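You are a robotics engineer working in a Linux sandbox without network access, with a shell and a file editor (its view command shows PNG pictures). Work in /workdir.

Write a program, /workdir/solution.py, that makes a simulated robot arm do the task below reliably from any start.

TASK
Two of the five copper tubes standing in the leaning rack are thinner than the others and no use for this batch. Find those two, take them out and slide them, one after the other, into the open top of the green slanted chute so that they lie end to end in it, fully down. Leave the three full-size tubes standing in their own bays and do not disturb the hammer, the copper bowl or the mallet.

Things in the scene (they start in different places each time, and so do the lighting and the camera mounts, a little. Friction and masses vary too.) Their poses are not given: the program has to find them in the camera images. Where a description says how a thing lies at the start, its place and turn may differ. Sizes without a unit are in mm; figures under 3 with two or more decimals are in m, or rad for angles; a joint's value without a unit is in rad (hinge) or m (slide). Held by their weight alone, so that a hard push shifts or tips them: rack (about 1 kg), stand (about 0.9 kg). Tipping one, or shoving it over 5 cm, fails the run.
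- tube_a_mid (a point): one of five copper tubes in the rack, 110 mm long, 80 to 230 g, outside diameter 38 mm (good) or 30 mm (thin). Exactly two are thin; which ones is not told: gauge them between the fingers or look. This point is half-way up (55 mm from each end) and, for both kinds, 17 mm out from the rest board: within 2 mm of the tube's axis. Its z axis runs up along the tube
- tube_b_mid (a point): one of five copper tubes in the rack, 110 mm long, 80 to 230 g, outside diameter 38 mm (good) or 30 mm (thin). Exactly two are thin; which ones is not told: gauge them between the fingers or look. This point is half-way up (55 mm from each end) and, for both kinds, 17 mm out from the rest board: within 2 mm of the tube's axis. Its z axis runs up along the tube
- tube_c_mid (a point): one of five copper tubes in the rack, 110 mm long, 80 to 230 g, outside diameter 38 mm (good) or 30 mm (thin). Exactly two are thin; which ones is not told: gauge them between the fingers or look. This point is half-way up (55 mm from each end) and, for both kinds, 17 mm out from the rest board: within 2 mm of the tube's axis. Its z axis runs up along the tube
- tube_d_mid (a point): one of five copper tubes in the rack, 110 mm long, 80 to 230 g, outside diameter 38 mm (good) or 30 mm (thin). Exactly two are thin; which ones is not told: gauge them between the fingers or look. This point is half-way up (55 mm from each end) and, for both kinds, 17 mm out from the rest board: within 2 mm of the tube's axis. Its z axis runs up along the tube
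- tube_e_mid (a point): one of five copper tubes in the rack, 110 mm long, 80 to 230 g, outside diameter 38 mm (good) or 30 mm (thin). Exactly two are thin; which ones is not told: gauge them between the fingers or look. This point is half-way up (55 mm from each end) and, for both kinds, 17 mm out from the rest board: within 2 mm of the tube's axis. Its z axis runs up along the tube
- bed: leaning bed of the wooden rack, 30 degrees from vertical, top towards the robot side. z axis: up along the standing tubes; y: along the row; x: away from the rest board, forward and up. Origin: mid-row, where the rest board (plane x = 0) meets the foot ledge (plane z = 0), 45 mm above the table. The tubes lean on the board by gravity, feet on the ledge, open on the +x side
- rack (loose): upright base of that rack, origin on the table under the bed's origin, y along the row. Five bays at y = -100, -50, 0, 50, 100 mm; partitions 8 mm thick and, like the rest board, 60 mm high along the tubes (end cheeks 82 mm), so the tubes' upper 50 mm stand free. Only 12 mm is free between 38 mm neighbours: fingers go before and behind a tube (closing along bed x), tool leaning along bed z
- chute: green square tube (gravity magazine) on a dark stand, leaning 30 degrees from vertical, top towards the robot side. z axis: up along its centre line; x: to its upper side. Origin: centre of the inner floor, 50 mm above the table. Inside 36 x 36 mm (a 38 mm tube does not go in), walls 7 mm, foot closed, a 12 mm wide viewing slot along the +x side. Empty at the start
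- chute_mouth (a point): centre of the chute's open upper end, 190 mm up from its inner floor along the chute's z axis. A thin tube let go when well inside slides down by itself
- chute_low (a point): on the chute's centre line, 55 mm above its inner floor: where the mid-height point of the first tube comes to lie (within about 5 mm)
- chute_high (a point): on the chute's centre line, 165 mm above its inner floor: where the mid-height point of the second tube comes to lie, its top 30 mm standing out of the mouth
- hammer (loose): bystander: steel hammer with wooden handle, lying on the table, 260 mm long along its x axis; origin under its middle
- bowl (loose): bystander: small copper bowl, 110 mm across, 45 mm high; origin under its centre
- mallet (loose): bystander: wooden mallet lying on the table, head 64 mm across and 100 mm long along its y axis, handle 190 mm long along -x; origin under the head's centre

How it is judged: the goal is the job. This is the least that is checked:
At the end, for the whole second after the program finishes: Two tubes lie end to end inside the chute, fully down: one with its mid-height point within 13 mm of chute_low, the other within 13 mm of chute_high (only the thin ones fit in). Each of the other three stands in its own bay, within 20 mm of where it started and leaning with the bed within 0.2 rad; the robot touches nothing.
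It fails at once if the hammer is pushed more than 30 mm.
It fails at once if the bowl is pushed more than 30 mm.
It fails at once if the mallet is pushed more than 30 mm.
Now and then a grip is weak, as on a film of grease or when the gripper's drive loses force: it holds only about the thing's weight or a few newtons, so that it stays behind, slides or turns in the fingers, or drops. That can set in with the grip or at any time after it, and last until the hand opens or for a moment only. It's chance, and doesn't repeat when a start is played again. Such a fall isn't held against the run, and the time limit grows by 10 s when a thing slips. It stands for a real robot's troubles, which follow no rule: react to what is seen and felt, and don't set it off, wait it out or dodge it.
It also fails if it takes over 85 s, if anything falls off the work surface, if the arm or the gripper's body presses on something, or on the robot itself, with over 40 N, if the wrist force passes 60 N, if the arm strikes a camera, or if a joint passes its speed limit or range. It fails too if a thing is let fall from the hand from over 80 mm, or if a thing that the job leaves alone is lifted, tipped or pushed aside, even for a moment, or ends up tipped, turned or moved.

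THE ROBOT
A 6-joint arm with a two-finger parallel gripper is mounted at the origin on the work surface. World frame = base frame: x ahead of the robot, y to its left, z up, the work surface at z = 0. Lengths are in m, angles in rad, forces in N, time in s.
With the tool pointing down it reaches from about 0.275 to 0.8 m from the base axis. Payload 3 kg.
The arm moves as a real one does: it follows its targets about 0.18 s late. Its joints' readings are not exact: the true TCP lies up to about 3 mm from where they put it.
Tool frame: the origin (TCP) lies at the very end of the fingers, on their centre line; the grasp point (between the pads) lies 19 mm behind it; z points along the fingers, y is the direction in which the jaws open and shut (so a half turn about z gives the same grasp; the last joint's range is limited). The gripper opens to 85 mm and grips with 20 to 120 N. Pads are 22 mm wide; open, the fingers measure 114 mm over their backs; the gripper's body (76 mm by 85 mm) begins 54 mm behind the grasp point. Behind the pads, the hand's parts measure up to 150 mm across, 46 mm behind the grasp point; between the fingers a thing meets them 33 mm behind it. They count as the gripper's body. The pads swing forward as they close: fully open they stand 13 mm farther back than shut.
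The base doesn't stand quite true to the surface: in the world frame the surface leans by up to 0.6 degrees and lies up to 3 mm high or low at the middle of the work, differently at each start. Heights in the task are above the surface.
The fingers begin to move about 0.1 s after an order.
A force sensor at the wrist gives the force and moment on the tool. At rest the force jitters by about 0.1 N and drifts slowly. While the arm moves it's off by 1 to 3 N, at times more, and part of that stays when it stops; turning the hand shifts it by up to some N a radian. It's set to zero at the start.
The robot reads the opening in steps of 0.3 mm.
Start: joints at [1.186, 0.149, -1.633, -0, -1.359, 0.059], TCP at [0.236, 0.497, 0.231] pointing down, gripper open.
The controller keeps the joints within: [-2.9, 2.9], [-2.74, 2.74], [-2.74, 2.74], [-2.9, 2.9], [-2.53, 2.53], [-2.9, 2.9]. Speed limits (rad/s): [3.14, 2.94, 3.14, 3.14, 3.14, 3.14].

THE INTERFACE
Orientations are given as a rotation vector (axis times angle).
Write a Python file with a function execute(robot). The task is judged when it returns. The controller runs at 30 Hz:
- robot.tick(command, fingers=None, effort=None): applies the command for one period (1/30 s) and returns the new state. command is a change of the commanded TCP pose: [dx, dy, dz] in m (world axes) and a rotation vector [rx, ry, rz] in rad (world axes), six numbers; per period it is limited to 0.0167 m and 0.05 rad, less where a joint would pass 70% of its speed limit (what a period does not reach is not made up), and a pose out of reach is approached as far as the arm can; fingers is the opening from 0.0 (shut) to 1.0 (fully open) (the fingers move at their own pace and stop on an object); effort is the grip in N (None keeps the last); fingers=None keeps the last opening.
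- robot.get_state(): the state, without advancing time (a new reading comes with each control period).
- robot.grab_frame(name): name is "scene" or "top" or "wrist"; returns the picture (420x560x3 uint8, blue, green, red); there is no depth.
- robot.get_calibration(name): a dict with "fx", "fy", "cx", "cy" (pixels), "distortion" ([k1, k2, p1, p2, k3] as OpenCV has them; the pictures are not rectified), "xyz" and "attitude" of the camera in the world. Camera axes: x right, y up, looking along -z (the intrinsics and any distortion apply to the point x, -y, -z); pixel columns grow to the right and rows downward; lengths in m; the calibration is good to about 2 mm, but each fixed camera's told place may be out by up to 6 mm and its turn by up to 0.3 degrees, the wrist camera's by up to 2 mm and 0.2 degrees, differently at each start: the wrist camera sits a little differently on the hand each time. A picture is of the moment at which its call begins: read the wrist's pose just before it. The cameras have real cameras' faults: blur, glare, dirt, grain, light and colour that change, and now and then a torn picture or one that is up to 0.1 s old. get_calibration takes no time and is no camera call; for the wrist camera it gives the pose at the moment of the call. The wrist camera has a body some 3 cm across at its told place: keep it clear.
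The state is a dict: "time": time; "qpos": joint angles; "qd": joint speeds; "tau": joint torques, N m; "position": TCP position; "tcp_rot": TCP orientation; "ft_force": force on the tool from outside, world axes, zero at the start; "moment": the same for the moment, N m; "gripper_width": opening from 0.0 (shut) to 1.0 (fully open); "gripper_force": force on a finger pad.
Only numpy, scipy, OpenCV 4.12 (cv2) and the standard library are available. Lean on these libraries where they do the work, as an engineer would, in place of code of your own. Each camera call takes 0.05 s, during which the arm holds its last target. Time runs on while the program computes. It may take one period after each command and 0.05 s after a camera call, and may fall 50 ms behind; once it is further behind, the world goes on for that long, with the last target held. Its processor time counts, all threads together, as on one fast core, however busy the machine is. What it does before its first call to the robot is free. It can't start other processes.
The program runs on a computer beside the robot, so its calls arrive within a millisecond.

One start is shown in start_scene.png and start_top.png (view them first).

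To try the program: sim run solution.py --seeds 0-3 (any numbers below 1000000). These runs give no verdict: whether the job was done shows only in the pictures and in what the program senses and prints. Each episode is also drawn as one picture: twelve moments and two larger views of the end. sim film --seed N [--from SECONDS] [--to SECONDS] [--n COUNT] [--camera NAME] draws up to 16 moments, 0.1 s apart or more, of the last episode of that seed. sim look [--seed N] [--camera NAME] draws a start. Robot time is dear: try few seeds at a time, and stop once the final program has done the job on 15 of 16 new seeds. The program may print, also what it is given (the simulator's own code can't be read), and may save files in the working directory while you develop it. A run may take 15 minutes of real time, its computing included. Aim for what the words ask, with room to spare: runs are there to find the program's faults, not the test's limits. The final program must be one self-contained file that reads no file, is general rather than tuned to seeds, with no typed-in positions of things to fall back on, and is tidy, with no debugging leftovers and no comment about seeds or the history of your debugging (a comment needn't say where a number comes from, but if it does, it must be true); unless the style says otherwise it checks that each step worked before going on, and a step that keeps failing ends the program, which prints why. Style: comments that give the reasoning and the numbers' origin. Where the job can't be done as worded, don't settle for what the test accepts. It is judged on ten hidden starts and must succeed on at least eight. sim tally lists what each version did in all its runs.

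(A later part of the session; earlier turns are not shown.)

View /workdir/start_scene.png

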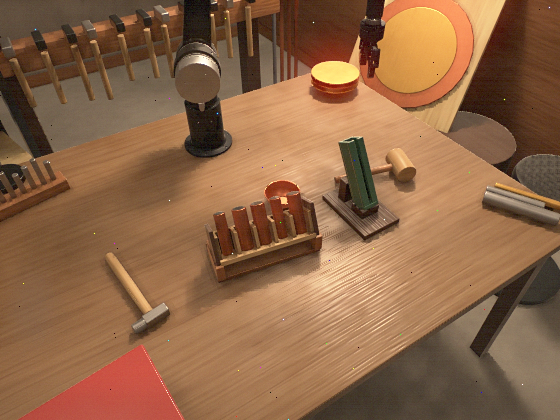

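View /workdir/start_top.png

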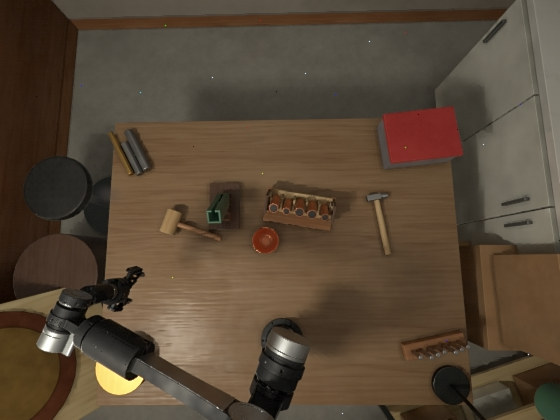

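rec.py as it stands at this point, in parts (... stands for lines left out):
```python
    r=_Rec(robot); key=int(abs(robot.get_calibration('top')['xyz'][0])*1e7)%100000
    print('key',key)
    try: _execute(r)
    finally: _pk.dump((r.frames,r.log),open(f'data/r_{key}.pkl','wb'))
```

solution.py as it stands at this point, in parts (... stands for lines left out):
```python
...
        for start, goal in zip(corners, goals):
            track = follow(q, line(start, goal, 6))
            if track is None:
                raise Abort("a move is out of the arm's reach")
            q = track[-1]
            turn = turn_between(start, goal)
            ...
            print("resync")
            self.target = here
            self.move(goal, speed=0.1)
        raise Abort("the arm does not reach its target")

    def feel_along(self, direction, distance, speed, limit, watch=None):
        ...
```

```bash
cd /workdir; cat > solution.py <<'E'
"""Move the two thin copper tubes from the leaning rack into the green chute.

1. The fixed cameras place the chute and the rack to about a centimetre.
2. The wrist camera looks at both from several sides. One least-squares fit of the rims it sees
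   gives their poses and the error of its own mount, to about a millimetre. The chute leaves a
   thin tube 3 mm on each side. The size of each tube's end tells thin from full size.
3. Each thin tube is gripped by its top, gauged, lifted and fed into the chute under force watch.
4. A tube that slips is gripped anew in its bay or, if it fell, sought and picked off the table.

Units are m, rad, N and s. Sizes are those of the task description unless a comment says otherwise.
"""
import itertools

import cv2
import numpy as np
from scipy.ndimage import gaussian_filter1d
from scipy.optimize import least_squares
from scipy.spatial import cKDTree
from scipy.spatial.transform import Rotation

EX, EY, EZ = np.eye(3)
DT = 1 / 30

LEAN = np.radians(30)
TUBE_LENGTH = 0.110
R_THIN, R_FULL = 0.015, 0.019
BED_HEIGHT = 0.045
BAYS = np.array([-0.10, -0.05, 0.0, 0.05, 0.10])
ROW_OFFSET = 0.017          # tube axes from the rest board, mean of both kinds
CHUTE_FLOOR_HEIGHT = 0.050
CHUTE_LENGTH = 0.190
CHUTE_INNER, CHUTE_OUTER = 0.018, 0.025     # half widths

# Measured in wrist pictures: a tube's end shows two circles, this far inside its nominal radius.
BORE_INSET, EDGE_INSET = 0.0031, 0.0004

MAX_OPENING = 0.085
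PAD_HALF_WIDTH = 0.011
EFFORT = 60                 # half the gripper's range; a thin tube weighs 1 to 2 N
APPROACH_OPENING = 0.048    # 9 mm of play on each side of a thin tube
GRIP_DEPTH = 0.027          # the second tube's top ends 30 mm above the mouth, the fingertips 3 mm
# Turn of the tool about a tube for gripping: the jaws close along the bed's x, and the wrist
# camera is on the robot's right.
SIDEWAYS = -np.pi / 2

# The arm's kinematic chain, fitted to its own joint and TCP readings.
LINKS = np.array([[0, 0, 0], [0, 0.0417, 0.283], [0, 0, 0.3768], [0, -0.0236, 0.5043], [0, 0, 0], [0, -0.0504, 0]])
JOINT_AXES = np.array([EZ, EY, -EY, EZ, -EY, EZ])
TOOL_LENGTH = 0.3186
JOINT_RANGE = np.array([2.9, 2.74, 2.74, 2.9, 2.53, 2.9])

# Balls (x, y, z, radius) in the tool frame that cover the hand at APPROACH_OPENING: fingertips,
# fingers and knuckles; the body and the wrist behind it; the camera.
HAND = np.array([[0, side * y, z, r] for side in (-1, 1) for y, z, r in
                 ((0.027, -0.010, 0.009), (0.032, -0.030, 0.014), (0.045, -0.065, 0.024), (0.045, -0.09, 0.024))]
                + [[0, 0, z, 0.055] for z in (-0.115, -0.16, -0.21, -0.26, -0.32)]
                + [[0.073, -0.025, -0.142, 0.03]])

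# Rim match scores (see match_rim): a rim in view gives 0.8 or more, clutter up to about 0.55.
RIM_SEEN = 0.65


class Abort(Exception):
    """The job cannot go on; the message says why."""


class Retry(Exception):
    """This try at a tube has failed and the hand is empty; the message says why."""


# ---------------------------------------------------------------------------------------- geometry

def unit(v):
    return v / np.linalg.norm(v, axis=-1, keepdims=True)


def rot(rotvec):
    return cv2.Rodrigues(np.asarray(rotvec, float))[0]


def lattice(*axes):
    """All combinations of the given values, one per row."""
    return np.stack(np.meshgrid(*axes, indexing="ij"), -1).reshape(-1, len(axes))


def circle(angles):
    return np.stack([np.cos(angles), np.sin(angles), 0 * angles], -1)


class Pose:
    def __init__(self, p, R):
        self.p, self.R = np.array(p, float), R

    def to_world(self, points):
        return np.asarray(points) @ self.R.T + self.p

    def to_local(self, points):
        return (np.asarray(points) - self.p) @ self.R

    def shifted(self, local):
        return Pose(self.to_world(local), self.R)

    def at_height(self, z):
        return Pose([*self.p[:2], z], self.R)


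def turn_between(a, b):
    return Rotation.from_matrix(b.R @ a.R.T).as_rotvec()


def leaning(p, yaw):
    """A frame like the bed's or the chute's: z leans back from the vertical."""
    return Pose(p, rot(yaw * EZ) @ rot(-LEAN * EY))


def tool_facing(frame, at, turn):
    """The tool pose that points down the frame's z, has the frame's origin at the tool
    coordinates `at`, and has its x (the camera's side) turned by `turn` from the frame's x."""
    x, z = frame.R @ circle(turn), -frame.R[:, 2]
    R = np.c_[x, np.cross(z, x), z]
    return Pose(frame.p - R @ at, R)


def refine(score, start, steps, rounds=6):
    """Pattern search for the maximum of a score that takes many candidates at once."""
    moves = lattice(*[(0, -1, 1)] * len(start)) * steps
    for _ in range(rounds):
        scores = score(start + moves)
        start = start + moves[scores.argmax()]
        moves = moves * (0.5 if scores.argmax() == 0 else 0.8)
    return scores.max(), start


# ---------------------------------------------------------------------------------------- pictures

def blur(image, sigma):
    return cv2.GaussianBlur(image, (0, 0), sigma)


def sample(image, pixels):
    """The image at an array (rows, columns, 2) of pixel positions."""
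    return cv2.remap(image, np.float32(pixels), None, cv2.INTER_LINEAR, borderMode=cv2.BORDER_REPLICATE)


def edge_field(image, sigma, floor):
    """Direction of the colour gradient as (cos, sin) of twice its angle from the first array axis.

    This ignores which side of an edge is brighter and, above `floor` (a squared gradient), by how
    much. So it reads the same in glare and in shadow."""
    ga, gb = np.gradient(blur(image, sigma), axis=(0, 1))
    aa, bb, ab = (ga * ga).sum(2), (gb * gb).sum(2), (ga * gb).sum(2)
    return np.dstack([aa - bb, 2 * ab]) / (aa + bb + floor)[..., None]


def doubled(normals):
    """What edge_field shows on edges with these unit normals."""
    a, b = normals[..., 0], normals[..., 1]
    return np.stack([a * a - b * b, 2 * a * b], -1)


class View:
    """A picture with its calibration. `mount` is a correction (shift, turn) in camera axes."""

    def __init__(self, image, calibration):
        self.image = image.astype(np.float32)
        self.tones = np.sqrt(self.image + 4)    # brings out edges in the shadows
        self.focal = np.array([calibration["fx"], calibration["fy"]])
        self.centre = np.array([calibration["cx"], calibration["cy"]])
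        self.distortion = calibration["distortion"]
        self.camera = Pose(calibration["xyz"], rot(calibration["attitude"]) * [1, -1, -1])

    def greenness(self):
        """Positive on the chute; wood, copper and brass all have more red than green."""
        return self.image[..., 1] - self.image[..., 2]

    def warmth(self):
        """High on copper, middling on wood, zero on grey, whatever the brightness."""
        blue, green, red = cv2.split(self.image)
        return np.log(red + 10) - np.log((green + blue) / 2 + 10)

    def project(self, points, mount=None):
        camera = self.camera
        if mount is not None:
            camera = Pose(camera.to_world(mount[:3]), camera.R @ rot(mount[3:]))
        q = camera.to_local(points)
        x, y = q[..., 0] / q[..., 2], q[..., 1] / q[..., 2]
        k1, k2, p1, p2, k3 = self.distortion
        r2 = x * x + y * y
        radial = 1 + r2 * (k1 + r2 * (k2 + r2 * k3))
        u = x * radial + 2 * p1 * x * y + p2 * (r2 + 2 * x * x)
        v = y * radial + 2 * p2 * x * y + p1 * (r2 + 2 * y * y)
        return np.stack([u, v], -1) * self.focal + self.centre

    def project_edges(self, points, tangents, mount):
        """Pixel positions and unit normals of edge points."""
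        pixels = self.project(points, mount)
        along = unit(self.project(points + 1e-4 * tangents, mount) - pixels)
        return pixels, along[..., ::-1] * [1, -1]


# ------------------------------------------------------------- rough places, from the fixed cameras

MAP_STEP = 0.003    # a little finer than a pixel of the top camera


def work_area(height):
    """A level grid of points over what the arm can reach in front of it."""
    xs, ys = np.arange(0.15, 0.85, MAP_STEP), np.arange(-0.6, 0.6, MAP_STEP)
    return lattice(xs, ys, [height]).reshape(len(xs), len(ys), 3)


class Chart:
    """A map over the work area that can be read at an offset, for sliding-template sums."""
    PAD = 90    # cells; more than the longest template

    def __init__(self, values):
        self.shape = values.shape
        self.padded = np.pad(np.float32(values), self.PAD, mode="edge")

    def at(self, offset):
        i, j = self.PAD + np.round(offset[:2] / MAP_STEP).astype(int)
        return self.padded[i:i + self.shape[0], j:j + self.shape[1]]


def best_places(score_at, yaws, grid, count, apart):
    """The `count` highest (score, point, yaw) of score_at(yaw), a map over the grid."""
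    best, best_yaw = np.full(grid.shape[:2], -np.inf, np.float32), np.zeros(grid.shape[:2])
    for yaw in yaws:
        score = score_at(yaw)
        best_yaw[score > best] = yaw
        np.maximum(best, score, out=best)
    places = []
    for _ in range(count):
        cell = np.unravel_index(best.argmax(), best.shape)
        places.append((best[cell], grid[cell], best_yaw[cell]))
        best[np.linalg.norm(grid - grid[cell], axis=2) < apart] = -np.inf
    return places


def spot_chute(top, scene):
    """Rough frame of the chute's mouth: the leaning box that best covers the green in both views."""
    grid = work_area(CHUTE_FLOOR_HEIGHT + 0.55 * CHUTE_LENGTH * np.cos(LEAN))
    # Glare fades the green, so it is weighed against its surroundings.
    green = np.minimum(*[sample(blur(v.greenness(), 3) - 0.5 * blur(v.greenness(), 12), v.project(grid))
                         for v in (top, scene)])
    middle = grid.reshape(-1, 3)[green.argmax()]
    votes = []
    for view in (top, scene):
        u, v = corner = np.maximum(view.project(middle).astype(int) - 60, 0)
        patch = blur(view.greenness(), 1)[v:v + 120, u:u + 120]
        table, chute = np.percentile(patch, [50, 99.5])
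        votes.append((view, corner, np.clip((patch - table) / (chute - table) - 0.5, -0.25, 0.25)))
    box = lattice([-CHUTE_OUTER, CHUTE_OUTER], [-CHUTE_OUTER, CHUTE_OUTER], [0, -CHUTE_LENGTH])

    def cover(mouth):
        total = 0
        for view, corner, vote in votes:
            outline = cv2.convexHull(np.int32(16 * (view.project(mouth.to_world(box)) - corner)))
            inside = cv2.fillConvexPoly(np.zeros(vote.shape, np.uint8), outline, 1, shift=4)
            total += cv2.mean(vote, inside)[0] * cv2.countNonZero(inside)
        return total

    def best_with(yaw):
        mouth = leaning(middle, yaw).shifted(0.45 * CHUTE_LENGTH * EZ)
        for size in (0.016, 0.012, 0.008, 0.004, 0.002):
            mouth = max((Pose(mouth.p + size * move, mouth.R) for move in lattice([-1, 0, 1], [-1, 0, 1], [0])),
                        key=cover)
        return mouth

    return max(map(best_with, np.radians(np.arange(-60, 61, 6))), key=cover)


def spot_rack(top):
    """Likely frames of the row of tube tops, best first: five grey ends, each above a copper body."""
    def height(x, z):
        return BED_HEIGHT + x * np.sin(LEAN) + z * np.cos(LEAN)

    grid = work_area(height(ROW_OFFSET, TUBE_LENGTH))
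    ends = blur(sample(top.warmth(), top.project(grid)), 1.7)
    disc = cv2.getStructuringElement(cv2.MORPH_ELLIPSE, (15, 15))   # a little wider than a tube
    ends = Chart(cv2.morphologyEx(ends, cv2.MORPH_BLACKHAT, disc))
    # The body is read on a tube's upper side 35 mm below its end, which is 32 mm ahead of the end.
    level = work_area(height(2 * ROW_OFFSET, TUBE_LENGTH - 0.035))
    bodies = Chart(blur(sample(top.warmth(), top.project(level)), 1.7))

    def score_at(yaw):
        row = np.array([ends.at(y * circle(yaw + np.pi / 2)) + bodies.at(rot(yaw * EZ) @ [0.032, y, 0])
                        for y in np.linspace(BAYS[0], BAYS[-1], 9)])
        tubes, gaps = row[::2], row[1::2]
        return (tubes.min(0) + tubes.mean(0)) / 2 - gaps.mean(0)

    return [leaning(p, yaw).shifted(-ROW_OFFSET * EX)
            for _, p, yaw in best_places(score_at, np.radians(np.arange(-60, 61, 3)), grid, 3, 0.02)]


def spot_fallen_tube(before, after):
    """Likely (middle, yaw) of a tube on the table, best first: a bar that has turned copper."""
    grid = work_area(R_THIN)
    news = 0
    for old, new in zip(before, after):
        was, now = (sample(blur(v.warmth(), 0.8), v.project(grid)) for v in (old, new))
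        news = news + np.clip(np.minimum(now - was - np.median(now - was), now - np.median(now)), 0, 0.4)
    # Taking off the surroundings leaves out broad changes, such as the arm's shadow.
    news = Chart(blur(np.float32(news), 2) - blur(np.float32(news), 10))

    def score_at(yaw):
        return sum(news.at(s * circle(yaw)) for s in np.linspace(-0.048, 0.048, 9))

    return [(p, yaw) for _, p, yaw in best_places(score_at, np.radians(np.arange(0, 180, 10)), grid, 3, 0.07)]


def solid(frame, xs, ys, zs):
    """Points 8 mm apart or closer that fill a box."""
    return frame.to_world(lattice(*[np.linspace(a, b, int((b - a) / 0.008) + 2) for a, b in (xs, ys, zs)]))


def spot_bystanders(top):
    """Points that fill the bowl, the hammer and the mallet, found by their outlines from above."""
    grid = work_area(0.03)      # about the height of all three outlines
    field = edge_field(sample(top.tones, top.project(grid)), 1, 0.05)

    def find(points, normals, yaws):
        cosine, sine = Chart(field[..., 0]), Chart(field[..., 1])

        def score_at(yaw):
            R, total = rot(yaw * EZ), np.zeros(cosine.shape, np.float32)
            for point, (c, s) in zip(points @ R.T, doubled(normals @ R.T).tolist()):
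                total += c * cosine.at(point) + s * sine.at(point)
            return total

        (_, p, yaw), = best_places(score_at, yaws, grid, 1, 0)
        return Pose(p * [1, 1, 0], rot(yaw * EZ))

    around = circle(np.linspace(0, 2 * np.pi, 40, endpoint=False))
    bowl = find(0.055 * around, around, [0])
    clouds = [bowl.to_world(r * around + z * EZ) for r, z in ((0.055, 0.045), (0.045, 0.02), (0.025, 0.02))]
    # Handle and head as boxes (from x, to x, half width, height). The handles' widths and the
    # hammer's head are measured in the top camera's pictures.
    hammer = (-0.13, 0.10, 0.012, 0.03), (0.10, 0.13, 0.045, 0.03)
    mallet = (-0.22, -0.032, 0.011, 0.043), (-0.032, 0.032, 0.05, 0.064)
    for boxes in (hammer, mallet):
        sides = []
        for x0, x1, half, _ in boxes:
            sides += [(p, EY) for p in lattice(np.arange(x0 + 0.008, x1, 0.018), [-half, half], [0])]
            sides += [(p, EX) for p in lattice([x0, x1], np.arange(0.008 - half, half, 0.018), [0])]
        frame = find(*map(np.array, zip(*sides)), np.radians(np.arange(0, 360, 6)))
        for x0, x1, half, height in boxes:
            clouds.append(solid(frame, (x0, x1), (-half, half), (0, height)))
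            # Wipe it from the map, or the hammer's handle might pass for the mallet's.
            x, y, _ = np.moveaxis(frame.to_local(grid), -1, 0)
            field[(x > x0 - 0.015) & (x < x1 + 0.015) & (np.abs(y) < half + 0.015)] = 0
    return np.concatenate(clouds)


# ----------------------------------------------------------------- exact places, from the wrist camera

RING_POINTS = 64


def ring_pattern(radius):
    """Edge points of a tube's end, and normals that point away from the copper."""
    out = circle(np.linspace(0, 2 * np.pi, RING_POINTS // 2, endpoint=False))
    return np.r_[out * (radius - BORE_INSET), out * (radius - EDGE_INSET)], np.r_[-out, out]


def mouth_pattern():
    """The same for the chute's mouth, without its corners and its slot."""
    edges = [(half * out + s * along, sign * out)
             for half, sign in ((CHUTE_INNER, -1), (CHUTE_OUTER, 1))
             for out, along in ((EX, EY), (EY, EX), (-EX, EY), (-EY, EX))
             for s in np.linspace(0.003 - half, half - 0.003, 12) if out[0] < 1 or abs(s) > 0.008]
    return tuple(map(np.array, zip(*edges)))


def match_rim(view, frame, pattern, reach, mount):
    """Slide a rim over the frame's xy plane. Returns the best score (1 at most) and the frame there.

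    All edges must run the right way, and at the inner ones the rim must be brighter than the hole."""
    points, normals = pattern
    step = 0.0005       # about a pixel at the distances used
    cut, half = round(reach / step), round(np.abs(points).max() / step) + 1
    span = np.arange(-cut - half, cut + half + 1) * step
    grid = frame.to_world(lattice(span, span, [0])).reshape(len(span), len(span), 3)
    patch = sample(view.tones, view.project(grid, mount))
    brighter = np.dstack(np.gradient(blur(patch, 1).max(2)))
    brighter /= np.sqrt(np.sum(brighter ** 2, 2, keepdims=True) + 0.01)
    inner = np.sum(points * normals, 1, keepdims=True) < 0
    template = np.zeros((2 * half + 1, 2 * half + 1, 4), np.float32)
    i, j = (np.round(points[:, :2] / step).astype(int) + half).T
    template[i, j] = np.c_[doubled(normals), -normals[:, :2] * inner] / (len(points) + inner.sum())
    scores = cv2.matchTemplate(np.dstack([edge_field(patch, 1, 0.03), brighter]), template, cv2.TM_CCORR)
    _, score, _, (j, i) = cv2.minMaxLoc(scores)
    return score, frame.shifted([(i - cut) * step, (j - cut) * step, 0])


def match_tube_end(view, frame, reach, mount):
    """(radius, frame) of the tube end near the frame's origin, or None if none shows clearly."""
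    (thin, at_thin), (full, at_full) = (match_rim(view, frame, ring_pattern(r), reach, mount) for r in (R_THIN, R_FULL))
    if max(thin, full) < RIM_SEEN or abs(thin - full) < 0.15:
        return None
    return (R_THIN, at_thin) if thin > full else (R_FULL, at_full)


def find_edges(view, points, tangents, mount):
    """The strongest colour edge within 2 pixels of each point: (found, pixels, normals)."""
    pixels, normals = view.project_edges(points, tangents, mount)
    offsets = np.arange(-5, 5.1, 0.5)   # 3 pixels (6 samples) more at each end, for the filter
    lines = pixels[:, None] + offsets[:, None] * normals[:, None]
    profile = sum(sample(view.tones, lines + k * normals[:, None, ::-1] * [1, -1]) for k in (-1, 0, 1)) / 3
    slope = np.linalg.norm(gaussian_filter1d(profile, 1.4, axis=1, order=1), axis=2)
    peak = 6 + slope[:, 6:-6].argmax(1)
    before, at, after = (slope[np.arange(len(peak)), peak + k] for k in (-1, 0, 1))
    shift = offsets[peak] + 0.25 * (before - after) / np.minimum(before - 2 * at + after, -1e-6)   # parabola's top
    found = (at >= np.maximum(before, after)) & (at > max(0.075, 0.25 * np.median(at)))
    return found, pixels + shift[:, None] * normals, normals


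class Model:
    """A thing with rims. Its first six values shift and turn it, in world axes, from `start`."""
    # How far each value may be expected to stray: height and tilt only as far as the table does.
    sigmas = np.array([0.02, 0.02, 0.003, 0.006, 0.006, 0.2])

    def __init__(self, start, normals):
        self.start, self.normals = start, normals
        self.values = np.zeros(len(self.sigmas))

    def frame(self, values=None):
        values = self.values if values is None else values
        return Pose(self.start.p + values[:3], rot(values[3:6]) @ self.start.R)

    def tangents(self):
        return np.cross(EZ, self.normals) @ self.frame().R.T

    def footing(self, length, height):
        """The level frame on the table under the point `length` down z, which is `height` high."""
        frame = self.frame()
        return Pose(frame.to_world(-length * EZ) - height * EZ, frame.R @ rot(LEAN * EY))


class Chute(Model):
    """Its frame is at the middle of the mouth."""

    def __init__(self, start):
        self.rim, normals = mouth_pattern()
        super().__init__(start, normals)

    def points(self, values):
        return self.frame(values).to_world(self.rim)

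    def solids(self):
        """The chute, and the stand's plate and post as measured in wrist pictures."""
        foot, across = self.footing(CHUTE_LENGTH, CHUTE_FLOOR_HEIGHT), (-CHUTE_OUTER, CHUTE_OUTER)
        return [solid(self.frame(), across, across, (-CHUTE_LENGTH - 0.03, 0)),
                solid(foot, (-0.125, 0.082), (-0.066, 0.066), (0, 0.012)),
                solid(foot, (-0.08, 0.0), across, (0, 0.11))]


class Rack(Model):
    """Its frame is the bed's, moved up to the tubes' tops. Ten more values place the tubes: each
    lies against the rest board (x) but has some play in its bay (y)."""
    sigmas = np.r_[Model.sigmas, [0.0004] * 5, [0.004] * 5]

    def __init__(self, rough, radii, tops):
        self.radii = radii
        self.rims, normals = map(np.array, zip(*map(ring_pattern, radii)))
        x, y, _ = rough.to_local(tops).T
        slope, offset = np.polyfit(y, x - radii, 1)
        origin = rough.to_world([offset, np.mean((y - BAYS)[radii == R_FULL]), 0])
        super().__init__(Pose(origin, rot(-np.arctan(slope) / np.cos(LEAN) * EZ) @ rough.R), normals.reshape(-1, 3))
        self.values[11:] = self.start.to_local(tops)[:, 1] - BAYS

    def tops(self, values):
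        return np.c_[self.radii + values[6:11], BAYS + values[11:], np.zeros(5)]

    def top(self, bay):
        return self.frame().shifted(self.tops(self.values)[bay])

    def points(self, values):
        return self.frame(values).to_world(self.tops(values)[:, None] + self.rims).reshape(-1, 3)

    def rim_indices(self, bays):
        return lattice(RING_POINTS * np.array(bays), np.arange(RING_POINTS)).sum(1)

    def solids(self):
        """The bed with its tubes, and the base, as measured in wrist pictures."""
        return [solid(self.frame(), (-0.012, 0.05), (-0.14, 0.14), (-TUBE_LENGTH - 0.03, 0)),
                solid(self.footing(TUBE_LENGTH, BED_HEIGHT), (-0.077, 0.06), (-0.147, 0.147), (0, 0.015))]


class Survey:
    """Joint fit of the models and the wrist camera's mount to all rim edges seen so far.

    Views with the hand turned by quarter turns tell the mount's error from a thing's place."""
    mount_sigmas = np.array([0.0012] * 3 + [0.002] * 3)     # of the stated 2 mm and 0.2 degrees at most

    def __init__(self):
        self.mount = np.zeros(6)
        self.sightings = {}

    def add(self, model, view, chosen=None, offset=0):
        """Take in a view of the chosen rim points, matched there at `offset` from the model."""
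        chosen = np.arange(len(model.normals)) if chosen is None else chosen
        for shift in (offset, 0):
            points = model.points(model.values)[chosen] + shift
            found, pixels, normals = find_edges(view, points, model.tangents()[chosen], self.mount)
            self.sightings[model, view] = chosen[found], pixels[found], normals[found]
            self.solve()

    def solve(self):
        models = list(dict.fromkeys(model for model, _ in self.sightings))
        sigmas = np.concatenate([self.mount_sigmas] + [m.sigmas for m in models])
        cuts = np.cumsum([6] + [len(m.sigmas) for m in models])[:-1]

        def residuals(x):
            mount, *values = np.split(x * sigmas, cuts)
            points = {m: m.points(v) for m, v in zip(models, values)}
            miss = np.concatenate([np.sum((view.project(points[m][chosen], mount) - pixels) * normals, 1)
                                   for (m, view), (chosen, pixels, normals) in self.sightings.items()])
            # Misses of over a pixel count less than squared. Neighbouring points err together, so
            # each gets less than full weight against the priors, x.
            return np.r_[0.6 * miss / (1 + miss ** 2) ** 0.25, x]

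        x = np.concatenate([self.mount] + [m.values for m in models]) / sigmas
        self.mount, *values = np.split(least_squares(residuals, x, ftol=1e-3, max_nfev=12).x * sigmas, cuts)
        for model, v in zip(models, values):
            model.values = v


# -------------------------------------------------------------- a whole tube, in the hand or lying

# Parts of tube_outline: what shows from any side, and the two circles of the first end.
SILHOUETTE, END_FACE, WHOLE = slice(0, 44), slice(36, None), slice(None)


def tube_outline(ends, axes, eye):
    """Edge points and tangents of thin tubes that run from `ends` along `axes`, seen from `eye`."""
    ends, axes = ends[:, None], axes[:, None]
    side = unit(np.cross(axes, eye - ends))
    front = np.cross(side, axes)
    radius = R_THIN - EDGE_INSET
    stations = np.linspace(0.2, 0.95, 12)[:, None] * TUBE_LENGTH
    points = [ends + stations * axes + k * radius * side for k in (-1, 1)]
    tangents = [axes + 0 * stations] * 2
    ring, arc = (np.arange(16) + 0.5) * np.pi / 8, np.linspace(0.1, 0.9, 12) * np.pi
    # Seen past the tube's side, the far end's rounded edge looks a further millimetre smaller.
    for angles, r, along in ((arc, radius - 0.001, TUBE_LENGTH), (ring, radius, 0), (ring, R_THIN - BORE_INSET, 0)):
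        c, s = np.cos(angles)[:, None], np.sin(angles)[:, None]
        points.append(ends + along * axes + r * (c * side + s * front))
        tangents.append(c * front - s * side)
    return np.concatenate(points, 1), np.concatenate(tangents, 1)


def outline_scorer(view, mount, part, sigma, floor):
    """A function of many (ends, axes) that says how well each tube fits the view; 1 at most."""
    field = edge_field(view.tones, sigma, floor / sigma)

    def score(ends, axes):
        points, tangents = tube_outline(ends, axes, view.camera.p)
        pixels, normals = view.project_edges(points[:, part], tangents[:, part], mount)
        return np.sum(sample(field, pixels) * doubled(normals[..., ::-1]), 2).mean(1)

    return score


def held_tubes(grips):
    """(ends, axes) in the tool frame. The flat pads keep a tube in the tool's xz plane, so a grip
    is (offset of its axis from the TCP, depth of its held end behind the TCP, angle from z to x)."""
    offset, depth, angle = np.atleast_2d(grips).T[:, :, None]
    axes = np.sin(angle) * EX + np.cos(angle) * EZ
    return offset * np.cross(EY, axes) - depth * axes, axes


def lying_tubes(lies):
    """(ends, axes) in the world for lies (x, y, z of the middle, yaw, pitch)."""
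    lies = np.atleast_2d(lies)
    axes = np.cos(lies[:, 4:]) * circle(lies[:, 3]) + np.sin(lies[:, 4:]) * EZ
    return lies[:, :3] - TUBE_LENGTH / 2 * axes, axes


def fit_lying_tube(views, guess, spread, table, mount):
    """(score, lie) of the best fit among and around guess + spread. Flat on the table is preferred."""
    def scorer(sigma):
        # A high floor, because the table's grain runs in lines as well.
        parts = [outline_scorer(view, mount, SILHOUETTE, sigma, 0.25) for view in views]
        return lambda lies: (np.mean([part(*lying_tubes(lies)) for part in parts], 0)
                             - 3 * np.abs(lies[:, 2] - table - R_THIN) - 0.2 * np.abs(lies[:, 4]))

    lies, fine = guess + spread, scorer(1.2)
    starts = lies[np.argsort(-scorer(2.2)(lies))[:4]]
    return max((refine(fine, lie, [0.0012, 0.0012, 0.0012, 0.02, 0.02]) for lie in starts), key=lambda fit: fit[0])


# --------------------------------------------------------------------------------------------- arm

def forward(q):
    """Tool pose and Jacobian at the joint angles q."""
    p, R, origins, axes = np.zeros(3), np.eye(3), [], []
    for link, axis, angle in zip(LINKS, JOINT_AXES, q):
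        p = p + R @ link
        origins.append(p)
        axes.append(R @ axis)
        R = R @ rot(angle * axis)
    p = p + TOOL_LENGTH * R[:, 2]
    return Pose(p, R * [-1, -1, 1]), np.c_[np.cross(axes, p - np.array(origins)), axes].T


def joint_track(q, corners, pieces=6):
    """Joint angles at `pieces` even steps along each straight leg; None if the arm cannot follow."""
    track = []
    for start, end in zip(corners, corners[1:]):
        turn = turn_between(start, end)
        for u in np.linspace(0, 1, pieces + 1):
            goal = Pose(start.p + u * (end.p - start.p), rot(u * turn) @ start.R)
            for _ in range(7):
                here, jacobian = forward(q)
                error = np.r_[goal.p - here.p, turn_between(here, goal)]
                if np.abs(error).max() < 0.002:
                    break
                q = q + np.clip(np.linalg.solve(jacobian, error), -0.5, 0.5)
            else:
                return None
            if np.any(np.abs(q) > JOINT_RANGE - 0.05):
                return None
            track.append(q)
    return np.reshape(track, (-1, pieces + 1, 6))


class Arm:
    """Keeps count of the commanded pose, since the controller takes only changes of it."""

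    def __init__(self, robot):
        self.robot = robot
        self.state = robot.get_state()
        self.target = self.pose()
        self.carrying = False

    def pose(self):
        return Pose(self.state["position"], rot(self.state["tcp_rot"]))

    def opening(self):
        return self.state["gripper_width"] * MAX_OPENING

    def step(self, target, **hand):
        self.state = self.robot.tick(np.r_[target.p - self.target.p, turn_between(self.target, target)], **hand)
        self.target = target
        if self.carrying and self.opening() < 0.02:     # the fingers have closed past a thin tube
            self.carrying = False
            raise Retry("the tube has slipped out of the fingers")

    def wait(self, seconds, **hand):
        """Hold still. Returns the wrist force at the end."""
        forces = []
        for _ in range(round(seconds / DT)):
            self.step(self.target, **hand)
            forces.append(self.state["ft_force"])
        return np.mean(forces[-4:], 0)

    def open_to(self, width, seconds=DT):
        self.carrying = False
        self.wait(seconds, fingers=width / MAX_OPENING)

    def grip_thin_tube(self):
        """Close on a tube and gauge it. A grip that the pads report as weak is taken again."""
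        for last_try in (False, False, True):
            for width in np.linspace(0.040, 0.026, 8):  # meet the tube at 60 mm/s, so as not to knock it
                self.open_to(width)
            self.wait(0.6, fingers=0.0, effort=EFFORT)
            if abs(self.opening() - 2 * R_THIN) > 0.004:    # half-way to a full-size tube
                width = self.opening()
                self.open_to(APPROACH_OPENING, 0.4)
                raise Retry(f"the fingers closed to {width * 1000:.0f} mm, which is no thin tube")
            if self.state["gripper_force"] > 0.6 * EFFORT or last_try:
                break
            print(f"weak grip of {self.state['gripper_force']:.0f} N: gripping again")
            self.open_to(0.040, 0.4)
        self.carrying = True

    def move(self, *goals, speed=0.3):
        """Go through the goals in straight legs, with the corners between them rounded."""
        corners = [self.target, *goals]
        track = joint_track(self.state["qpos"], corners)
        if track is None:
            raise Abort("a move is out of the arm's reach")
        legs = []
        for start, goal, angles in zip(corners, goals, track):
            shift, turn = goal.p - start.p, turn_between(start, goal)
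            joint_travel = np.abs(np.diff(angles, axis=0)).max() * (len(angles) - 1)
            # A leg peaks at 1.5 times its mean speed: that stays under the controller's 1.5 rad/s
            # for the tool and about 2.1 rad/s for a joint. Its acceleration peaks at 6 d / t^2:
            # 1.8 m/s^2 adds less than a fifth to the load on the grip.
            seconds = max(np.linalg.norm(shift) / speed, np.linalg.norm(turn) / 0.95, joint_travel / 1.25,
                          np.sqrt(6 * np.linalg.norm(shift) / 1.8), 0.2)
            legs.append((shift, turn, seconds))
        begins = np.cumsum([0] + [a[2] - 0.35 * min(a[2], b[2]) for a, b in zip(legs, legs[1:])])
        for t in np.arange(DT, begins[-1] + legs[-1][2] + DT, DT):
            p, R = corners[0].p, corners[0].R
            for (shift, turn, seconds), begin in zip(legs, begins):
                u = np.clip((t - begin) / seconds, 0, 1)
                u = u * u * (3 - 2 * u)
                p, R = p + u * shift, rot(u * turn) @ R
            self.step(Pose(p, R))

    def settle(self, seconds=0.5):
        """Let the arm catch up, and make good any motion that the controller has cut short."""
        goal = self.target
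        for _ in range(3):
            for pause in (seconds, 0.3):
                self.wait(pause)
                here = self.pose()
                if np.linalg.norm(here.p - goal.p) < 0.004 and np.linalg.norm(turn_between(here, goal)) < 0.015:
                    return
            self.target = here
            self.move(goal, speed=0.1)
        raise Abort("the arm does not reach its target")

    def feel_along(self, direction, distance, speed, limit):
        """Advance in a straight line. Returns False, at rest, if `limit` newtons resist."""
        start, free = self.target, self.wait(4 * DT)
        pushes, done, stride, trim = [0.0], 0.0, 0.0, np.zeros(3)
        while done < distance:
            stride = min(stride + 0.25 * DT * DT, speed * DT)
            done = min(done + stride, distance)
            # The arm trails its target by a millimetre or two: steer that out across the line.
            aside = start.p - self.pose().p
            trim = np.clip(trim + 0.08 * (aside - (aside @ direction) * direction), -0.002, 0.002)
            self.step(Pose(start.p + done * direction + trim, start.R))
            pushes.append((free - self.state["ft_force"]) @ direction)
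            if min(pushes[-2:]) > limit or pushes[-1] > 3 * limit:
                # Motion alone can fake a few newtons, so stop here and read the force at rest.
                done = min(done, (self.pose().p - start.p) @ direction + 0.0005)
                self.step(Pose(start.p + done * direction + trim, start.R))
                if (free - self.wait(0.3)) @ direction > 0.6 * limit:
                    return False
                pushes, stride = [0.0], 0.0
        return (free - self.wait(0.25)) @ direction < limit

    def look(self, name="wrist"):
        """The median of three pictures, which drops a torn or stale one and calms the grain."""
        a = self.robot.grab_frame(name)
        calibration, self.state = self.robot.get_calibration(name), self.robot.get_state()
        b, c = self.robot.grab_frame(name), self.robot.grab_frame(name)
        return View(np.clip(c, np.minimum(a, b), np.maximum(a, b)), calibration)

    def look_from(self, *goals):
        self.move(*goals)
        self.settle()
        return self.look()


# --------------------------------------------------------------------------------------------- job

SAFE_HEIGHT = 0.28      # for the TCP: 50 mm above the chute, the tallest thing on the table
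HOVER_GAP = 0.035       # tube to mouth on arrival: enough even if it has slid to the fingertips
ENTRY_GAP = 0.006
WELL_INSIDE = 0.055     # half the tube: its weight then bears on the chute's lower wall


class Job:
    def __init__(self, robot):
        self.arm = Arm(robot)
        self.home, self.home_base_angle = self.arm.target, self.arm.state["qpos"][0]
        self.survey = Survey()
        self.at_start = self.arm.look("top"), self.arm.look("scene")
        self.chute = self.rack = self.obstacles = None
        self.bays_to_empty = []

    def say(self, text):
        print(f"{self.arm.state['time']:5.1f} s  {text}")

    def run(self):
        self.survey_chute()
        self.survey_rack()
        for _ in range(7):      # two tubes, and five tries to spare
            try:
                if not self.load_from_rack():
                    self.load_from_table()
            except Retry as reason:
                self.say(reason)
                self.arm.open_to(APPROACH_OPENING, 0.2)
                self.arm.move(self.arm.target.shifted(-0.07 * EZ))
                if self.rack_is_nearer():
                    continue
            if self.inspect_chute():
                self.say("done: the second tube stands on the first")
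                return
        raise Abort("the chute is not full after seven tries")

    def rack_is_nearer(self):
        rack, chute = (np.linalg.norm(m.frame().p - self.arm.target.p) for m in (self.rack, self.chute))
        return rack < chute

    # ---- finding things

    def survey_chute(self):
        arm, survey = self.arm, self.survey
        rough = spot_chute(*self.at_start)
        arm.move(arm.target.at_height(SAFE_HEIGHT + 0.02))
        seen = 0
        # The hand turns through half a turn and ends as it will feed the tubes in. The middle view
        # looks straight down the chute and the others obliquely, which gives the depth.
        for turn, at in ((-SIDEWAYS, [0.01, 0, 0.06]), (0, [0.06, -0.02, 0.06]), (SIDEWAYS, [0.01, 0, 0.05])):
            guess = self.chute.frame() if self.chute else rough
            view = arm.look_from(tool_facing(guess, at, turn))
            yaws, reach = ([0], 0.01) if self.chute else (np.radians(np.arange(-16, 17, 4)), 0.025)
            score, mouth = max((match_rim(view, Pose(guess.p, rot(yaw * EZ) @ guess.R), mouth_pattern(), reach,
                                          survey.mount) for yaw in yaws), key=lambda match: match[0])
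            if score > RIM_SEEN:
                self.chute = self.chute or Chute(mouth)
                survey.add(self.chute, view, offset=mouth.p - self.chute.frame().p)
                seen += 1
        if seen < 2:
            raise Abort("the wrist camera does not find the chute's mouth")

    def survey_rack(self):
        for rough in spot_rack(self.at_start[0]):
            ends, sightings = {}, []
            # Glare can white out an end; from another viewpoint the glare is elsewhere.
            for at in ([0.03, -0.025, 0.12], [-0.035, -0.025, 0.14], [0.07, 0.015, 0.14]):
                view = self.arm.look_from(tool_facing(rough.shifted(ROW_OFFSET * EX), at, -0.3))
                matches = {bay: match_tube_end(view, rough.shifted([ROW_OFFSET, y, 0]), 0.02, self.survey.mount)
                           for bay, y in enumerate(BAYS) if bay not in ends}
                new = [bay for bay in matches if matches[bay]]
                ends.update((bay, matches[bay]) for bay in new)
                sightings += [(view, new)] if new else []
                if len(ends) in (0, 5):
                    break
            if sorted(radius for radius, _ in ends.values()) == [R_THIN] * 2 + [R_FULL] * 3:
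                radii, frames = zip(*(ends[bay] for bay in range(5)))
                self.rack = Rack(rough, np.array(radii), [frame.p for frame in frames])
                for view, bays in sightings:
                    self.survey.add(self.rack, view, self.rack.rim_indices(bays))
                self.bays_to_empty = np.flatnonzero(self.rack.radii == R_THIN).tolist()
                self.say(f"thin tubes in bays {self.bays_to_empty}, counted from 0 on the robot's right")
                return
        raise Abort("the wrist camera does not find a row of two thin and three full-size tubes")

    def inspect_chute(self):
        """True if a tube stands 30 mm out of the mouth, as it can only on top of another.
        Otherwise check that the mouth is free, and follow it if the stand has been nudged."""
        arm, mount, frame = self.arm, self.survey.mount, self.chute.frame()
        second_top = frame.shifted([R_THIN - CHUTE_INNER, 0, 2 * TUBE_LENGTH - CHUTE_LENGTH])
        for at in ([0.06, -0.02, 0.085], [0.01, 0, 0.085], [0.04, 0.03, 0.1]):
            goal = tool_facing(frame, at, SIDEWAYS)
            view = arm.look_from(*self.way_to(goal))
            if match_rim(view, second_top, ring_pattern(R_THIN), 0.005, mount)[0] > RIM_SEEN:
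                if len(self.bays_to_empty) == 2:
                    raise Abort("the first tube has stuck in the chute's mouth")
                return True
            score, mouth = match_rim(view, frame, mouth_pattern(), 0.02, mount)
            if score > RIM_SEEN and np.linalg.norm(mouth.p - frame.p) > 0.0025:
                self.say("the chute has shifted")
                self.chute = Chute(mouth)
                self.survey.add(self.chute, view)
            if score > RIM_SEEN and self.bays_to_empty:     # else a full chute is likely: look again
                break
        return False

    def measure_grip(self, expected):
        """How the tube sits in the fingers, by the wrist camera."""
        view, tool = self.arm.look(), self.arm.pose()
        coarse, fine = (self.grip_scorer(view, tool, WHOLE, sigma) for sigma in (2.5, 1.2))
        near_score, near = refine(fine, expected, [0.0007, 0.0007, 0.005])
        if near_score < 0.75:       # in good light an unmoved tube scores about 0.8
            grips = expected + lattice(np.arange(-0.008, 0.009, 0.002), np.arange(-0.026, 0.023, 0.002),
                                       np.radians(np.arange(-16, 17, 2)))
            score, grip = max((refine(fine, start, [0.001, 0.001, 0.015])
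                               for start in grips[np.argsort(-coarse(grips))[:5]]), key=lambda fit: fit[0])
            if score > max(near_score + 0.13, 0.45):    # edges behind the tube gain up to about 0.1
                self.say(f"the tube has moved in the fingers: {grip[1] * 1000:.0f} mm deep, "
                         f"turned by {np.degrees(grip[2] - expected[2]):.0f} degrees")
                return grip
        # The picture and the expectation are each good to about a millimetre.
        return (expected + near) / 2 if near_score > 0.65 else expected

    def grip_scorer(self, view, tool, part, sigma):
        score = outline_scorer(view, self.survey.mount, part, sigma, 0.05)

        def score_grips(grips):
            ends, axes = held_tubes(grips)
            return score(tool.to_world(ends), axes @ tool.R.T)

        return score_grips

    # ---- getting about

    def neutral(self, above):
        """The tool pointing down over a place, with the last joint in the middle of its range."""
        level = Pose([*above[:2], SAFE_HEIGHT + 0.06], np.eye(3))
        return tool_facing(level, np.zeros(3), np.arctan2(above[1], above[0]))

    def way_to(self, goal):
        """Waypoints to a goal that keep the empty hand above everything between the two places."""
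        start = self.arm.target
        way = [goal]
        if np.linalg.norm((goal.p - start.p)[:2]) > 0.12:
            way = [pose.at_height(SAFE_HEIGHT) for pose in (start, goal) if pose.p[2] < SAFE_HEIGHT - 0.03] + way
        if joint_track(self.arm.state["qpos"], [start, *way]) is None:      # unwind the wrist first
            way = [self.neutral(start.p), goal.at_height(max(goal.p[2], SAFE_HEIGHT)), goal]
        return way

    # ---- from the rack

    def load_from_rack(self):
        """Move the next thin tube from its bay to the chute. False if the rack holds none."""
        while self.bays_to_empty:
            top = self.find_in_bay(self.bays_to_empty[0])
            if top:
                grip = self.take_from_bay(top)
                # Up along the bed until past the neighbours' tops, then to the mouth from the side.
                clear = self.arm.target.shifted([0, -0.012, -0.15])
                hover = self.over_mouth(grip, HOVER_GAP, SIDEWAYS)
                side = np.sign(hover.to_local(clear.p)[0])
                self.arm.move(clear, hover.shifted([0.07 * side, 0, -0.01]), hover)
                self.feed_in(grip, SIDEWAYS)
                self.bays_to_empty.pop(0)
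                return True
            self.say(f"bay {self.bays_to_empty.pop(0)} is empty")
        return False

    def find_in_bay(self, bay):
        """The frame of the thin tube's top from close by, or None."""
        rack, top = self.rack, self.rack.top(bay)
        self.arm.open_to(0.06)
        for at in ([0, 0, 0.04], [0.05, -0.02, 0.06]):      # the second viewpoint in case of glare
            view = self.arm.look_from(*self.way_to(tool_facing(top, at, SIDEWAYS)))
            score, seen = match_rim(view, top, ring_pattern(R_THIN), 0.015, self.survey.mount)
            if score > RIM_SEEN:
                if np.linalg.norm(seen.p - top.p) > 0.004:  # it has fallen back into its bay askew
                    return seen
                self.survey.add(rack, view, rack.rim_indices([bay]), seen.p - top.p)
                return rack.top(bay)
        return None

    def take_from_bay(self, top):
        """Grip the tube and lift it a little, while its bay would still catch it. Returns the grip."""
        arm = self.arm
        grasp = tool_facing(top, -GRIP_DEPTH * EZ, SIDEWAYS)
        down, expected = grasp.R[:, 2], np.array([0, GRIP_DEPTH - 0.001, 0])    # the pads end 1 mm short of the TCP
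        arm.open_to(APPROACH_OPENING)
        arm.move(grasp.shifted(-0.04 * EZ))
        arm.wait(0.1)
        if not arm.feel_along(down, 0.04, 0.06, 5):
            raise Retry("the fingers have met something above the bay")
        arm.grip_thin_tube()
        arm.move(grasp.shifted([0, -0.004, -0.02]), speed=0.05)     # 4 mm off the rest board, not to rub it
        grip = self.measure_grip(expected)
        if grip[1] < expected[1] - 0.006:
            arm.move(grasp.shifted([0, 0, grip[1] - expected[1] - 0.002]), speed=0.05)
            raise Retry("the tube slides in the fingers: set back in its bay")
        return grip

    # ---- into the chute

    def over_mouth(self, grip, gap, turn):
        """The tool pose that holds the tube on the chute's axis, `gap` before the mouth."""
        (end,), (axis,) = held_tubes(grip)
        tip = tool_facing(self.chute.frame(), np.zeros(3), turn).shifted(-gap * EZ)
        R = tip.R @ rot(-grip[2] * EY)
        return Pose(tip.p - R @ (end + TUBE_LENGTH * axis), R)

    def feed_in(self, grip, turn):
        """From the hover pose, put the tube into the chute and let go."""
        arm, chute = self.arm, self.chute.frame()
        down, across = -chute.R[:, 2], chute.R @ rot(turn * EZ)
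        # If it catches on the rim, try around: in steps of about the clearance, and first along
        # the pads, which do not centre the tube in that direction.
        for miss in 0.003 * np.array([[0, 0, 0], [1, 0, 0], [-1, 0, 0], [0, 1, 0], [0, -1, 0], [2, 0, 0], [-2, 0, 0],
                                      [1, 1, 0], [-1, 1, 0], [-1, -1, 0], [1, -1, 0], [3, 0, 0], [-3, 0, 0]]):
            measured = self.measure_grip(grip)
            if not miss.any() or np.abs(measured - grip)[1] > 0.005:
                grip = measured
            entry = self.over_mouth(grip, ENTRY_GAP, turn)
            entry = Pose(entry.p + across @ miss, entry.R)
            arm.move(entry, speed=0.08)
            arm.settle(0.2)
            # Stop 4 mm before the fingers would meet the rim, and 2 mm before a tube already inside.
            free = TUBE_LENGTH - grip[1] - PAD_HALF_WIDTH * abs(np.sin(grip[2]))
            depth = min(free - 0.004, CHUTE_LENGTH - TUBE_LENGTH - 0.002)
            # Slowly past the rim, with far less force than would shift the 9 N stand.
            if arm.feel_along(down, ENTRY_GAP + 0.006, 0.02, 2.5):
                arm.feel_along(down, depth - 0.006, 0.06, 3.5)
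            advance = (arm.pose().p - entry.p) @ down
            if advance - ENTRY_GAP > WELL_INSIDE and not self.pushed_back(grip):
                arm.open_to(APPROACH_OPENING, 0.5)
                self.say(f"let go of the tube {(advance - ENTRY_GAP) * 1000:.0f} mm inside the chute")
                arm.move(Pose(arm.target.p - 0.06 * down, arm.target.R))
                return
            self.say(f"the tube has caught {(advance - ENTRY_GAP) * 1000:.0f} mm past the mouth")
            arm.move(Pose(entry.p - 0.004 * down, entry.R), speed=0.08)
        raise Abort("the tube does not go into the chute")

    def pushed_back(self, grip):
        """True if the tube's end has come up between the fingers, as in a weak grip against the rim."""
        score = self.grip_scorer(self.arm.look(), self.arm.pose(), END_FACE, 1.5)
        slides = np.arange(-0.006, 0.03, 0.001)
        scores = score(grip + lattice([-0.001, 0, 0.001], slides, [0])).reshape(3, -1).max(0)
        return scores[slides > 0.008].max() > max(scores[slides <= 0.008].max() + 0.2, 0.5)

    # ---- from the table

    def load_from_table(self):
        arm = self.arm
        table = np.mean([self.rack.footing(TUBE_LENGTH, BED_HEIGHT).p[2],
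                         self.chute.footing(CHUTE_LENGTH, CHUTE_FLOOR_HEIGHT).p[2]])
        overhead, lie = self.find_fallen_tube(table)
        end, tilt, turn, carry = self.plan_pick_up(lie)
        grasp, _ = self.table_grasp(lie, end, tilt)
        arm.open_to(APPROACH_OPENING)
        # A second, oblique view tells whether the tube lies flat or rests on something.
        close = arm.look_from(*self.descent(grasp))
        spread = lattice(*[np.arange(-0.004, 0.005, 0.002)] * 2, np.arange(-0.003, 0.022, 0.003), [0], [-0.2, -0.1, 0, 0.1, 0.2])
        _, lie = fit_lying_tube([overhead, close], lie, spread, table, self.survey.mount)
        grasp, grip = self.table_grasp(lie, end, tilt)
        arm.move(grasp.shifted(-0.04 * EZ), speed=0.1)
        arm.wait(0.2)
        if not arm.feel_along(grasp.R[:, 2], 0.04, 0.04, 3):
            if np.linalg.norm(arm.pose().p - grasp.p) > 0.006:
                raise Retry("the fingers have met something beside the tube")
            arm.move(arm.target.shifted(-0.003 * EZ))       # the table: leave room for the pads' swing
            arm.wait(0.2)
        short = (grasp.p - arm.pose().p) @ grasp.R @ rot(grip[2] * EY)
        grip = grip + [short[0], -short[2], 0]
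        arm.grip_thin_tube()
        arm.move(arm.target.at_height(arm.target.p[2] + 0.02), speed=0.05)
        lifted = self.measure_grip(grip)
        if abs(lifted[2] - grip[2]) > 0.1:
            arm.move(grasp.shifted(-0.005 * EZ), speed=0.05)
            raise Retry("the tube turns in the fingers: set back on the table")
        arm.move(*self.descent(grasp)[::-1], *carry)
        self.feed_in(lifted, turn)

    def find_fallen_tube(self, table):
        """(overhead view, lie) of a thin tube on the table."""
        arm = self.arm
        # Swing back to where the arm began, so that the fixed cameras see what they saw then.
        swing = rot((self.home_base_angle - arm.state["qpos"][0]) * EZ)
        arm.open_to(MAX_OPENING)
        arm.move(*self.way_to(Pose(self.home.p, swing @ arm.target.R).at_height(SAFE_HEIGHT + 0.04)))
        arm.wait(0.2)
        spread = lattice(*[np.arange(-0.024, 0.025, 0.003)] * 2, [0], np.radians(np.arange(-20, 21, 4)), [0])
        for middle, yaw in spot_fallen_tube(self.at_start, (arm.look("top"), arm.look("scene"))):
            # The camera, not the TCP, goes over the place.
            view = arm.look_from(self.neutral(middle).at_height(SAFE_HEIGHT).shifted([-0.02, 0.025, 0]))
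            score, lie = fit_lying_tube([view], np.r_[middle[:2], table + R_THIN, yaw, 0], spread, table, self.survey.mount)
            print("lie", round(score, 2), lie * [1e3, 1e3, 1e3, 57.3, 57.3], table * 1e3)
            if score > 0.42:
                self.say(f"found the fallen tube at x {lie[0]:.2f}, y {lie[1]:.2f}")
                return view, lie
        raise Abort("a thin tube is missing: it is not seen in its bay, in the chute or on the table")

    @staticmethod
    def table_grasp(lie, end, tilt):
        """(tool pose, grip) for a lying tube: by one end (+1 or -1), the hand tilted out over that
        end so that the tube points ahead of the fingers and can be fed in from above."""
        (_,), (axis,) = lying_tubes(lie)
        axis = end * axis
        up = unit(EZ - axis[2] * axis)
        # The pads' lower corners stay 3 mm above the table, and their full width is on the tube.
        grip = np.array([R_THIN - PAD_HALF_WIDTH * np.sin(tilt) - 0.003, 0.022, np.pi / 2 - tilt])
        R = np.c_[up, np.cross(axis, up), axis] @ rot(-grip[2] * EY)
        return Pose(lie[:3] - TUBE_LENGTH / 2 * axis - R @ held_tubes(grip)[0][0], R), grip

    @staticmethod
    def descent(grasp):
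        """Waypoints from the safe height to 60 mm before a grasp on the table."""
        before = grasp.shifted(-0.06 * EZ)
        return [before.at_height(SAFE_HEIGHT), before]

    def plan_pick_up(self, lie):
        """(end, tilt, turn at the chute, waypoints to the chute) with room for the hand, in reach."""
        if self.obstacles is None:
            self.obstacles = cKDTree(np.concatenate(
                [spot_bystanders(self.at_start[0]), *self.rack.solids(), *self.chute.solids()]))

        def room(poses):
            centres = np.array([pose.to_world(HAND[:, :3]) for pose in poses])
            return np.min(self.obstacles.query(centres, distance_upper_bound=0.08)[0] - HAND[:, 3])

        options = []
        for end, tilt in itertools.product((1, -1), np.radians([45, 30, 15, 0])):
            grasp, grip = self.table_grasp(lie, end, tilt)
            high, before = self.descent(grasp)
            way = [grasp.shifted(-d * EZ) for d in (0, 0.02, 0.04)]
            way += [before.at_height(z) for z in np.linspace(before.p[2], high.p[2], 8)]
            # 12 mm of room is plenty; beyond that, more tilt here means less at the chute.
            options.append((min(room(way), 0.012), tilt, end, grasp, grip))
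        print("room", [(round(o[0] * 1e3), round(o[1] * 57.3), o[2]) for o in options])
        for clearance, tilt, end, grasp, grip in sorted(options, key=lambda option: option[:2], reverse=True):
            if clearance < 0:
                break
            high, before = self.descent(grasp)
            there = joint_track(self.arm.state["qpos"], [self.arm.target, high, before, grasp])
            if there is None:
                continue
            # At turn 0 the tube's slant in the hand cancels most of the chute's lean.
            for turn, unwind in itertools.product(np.radians([0, 30, -30, 60, -60]), (False, True)):
                hover, inside = (self.over_mouth(grip, gap, turn) for gap in (HOVER_GAP, -0.08))
                carry = [self.neutral(high.p)] * unwind + [hover.at_height(hover.p[2] + 0.05), hover]
                if room([hover]) > 0.01 and joint_track(there[0, -1], [high, *carry, inside]) is not None:
                    print("plan", end, round(tilt * 57.3), round(turn * 57.3), unwind)
                    return end, tilt, turn, carry
        raise Abort("the fallen tube lies where the hand cannot take it without touching something else")


def execute(robot):
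    try:
        Job(robot).run()
    except Abort as reason:
        print("stopped:", reason)
E
cat > rec.py <<'E'

# ---- recorder (development only)
import pickle as _pk
np.set_printoptions(precision=1, suppress=True, linewidth=170)
_execute = execute
class _Rec:
    def __init__(s, r, drop): s.r=r; s.log=[]; s.frames=[]; s.drop=drop; s.t0=None; s.n=0; s.until=None; s.weak=False
    def tick(s,c,**k):
        st=s.r.get_state()
        if s.drop:
            if k.get('fingers')==0.0 and s.t0 is None: s.t0=st['time']; s.n+=1
            if k.get('fingers') and s.until is None: s.t0=None
            if s.t0 and s.n==s.drop[0] and s.until is None and st['time']>s.t0+s.drop[1]:
                s.until=st['time']+s.drop[2]; k=dict(fingers=0.40); print('INJECT',round(st['time'],1),st['position']*1e3)
            elif s.until and st['time']>s.until: k=dict(fingers=0.0); s.drop=None
        st=s.r.tick(c,**k); s.log.append((np.array(c),k,st))
        w=st['gripper_force']<40 and 0.3<st['gripper_width']<0.36 and any(l[2]['gripper_force']>55 for l in s.log[-4:]) and not any(l[1].get('fingers') for l in s.log[-8:])
        if w and not s.weak: print('[force drop]',round(st['time'],1),round(st['gripper_force']))
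        s.weak=w
        return st
    def get_state(s): return s.r.get_state()
    def get_calibration(s,n): return s.r.get_calibration(n)
    def grab_frame(s,n):
        st=s.r.get_state(); cal=s.r.get_calibration(n); im=s.r.grab_frame(n); s.frames.append((n,im,cal,st)); return im
def execute(robot):
    key=int(abs(robot.get_calibration('top')['xyz'][0])*1e7)%100000
    r=_Rec(robot,DROP(key))
    print('key',key,r.drop)
    try: _execute(r)
    finally: _pk.dump((r.frames,r.log),open(f'data/r_{key}.pkl','wb'))
E
cat > t11.py <<'E'
from solution import *
import pickle,glob,time
np.set_printoptions(precision=0,suppress=True,linewidth=160)
ims=[]
for k in sorted(glob.glob('data/r_*')):
    fr,log=pickle.load(open(k,'rb'))
    V=[View(np.median([f[1] for f in fr[i:i+3]],0),fr[i+1][2]) for i in range(0,18,3)]
    t=time.time();c=spot_chute(V[0],V[1]);t1=time.time();r=spot_rack(V[0]);t2=time.time();B=spot_bystanders(V[0]);t3=time.time()
    e=[match_tube_end(V[5],r[0].shifted([.017,y,0]),.02,None) for y in BAYS]
    print(k,c.p*1e3,r[0].p*1e3,[x and x[0] for x in e],round(t1-t,2),round(t2-t1,2),round(t3-t2,2),round(time.time()-t3,2))
    im=cv2.resize(V[0].image.astype(np.uint8),None,fx=2,fy=2)
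    if all(e): B=np.concatenate([B,*Rack(r[0],np.array([x[0] for x in e]),[x[1].p for x in e]).solids(),*Chute(c).solids()])
    for p in V[0].project(B[::3])*2+.5:im[int(p[1]),int(p[0])]=(0,255,0)
    ims.append(im[250:600,240:880])
cv2.imwrite('m.png',np.vstack([np.hstack(ims[i:i+2]) for i in range(0,8,2)]))
E
python3 t11.py
```

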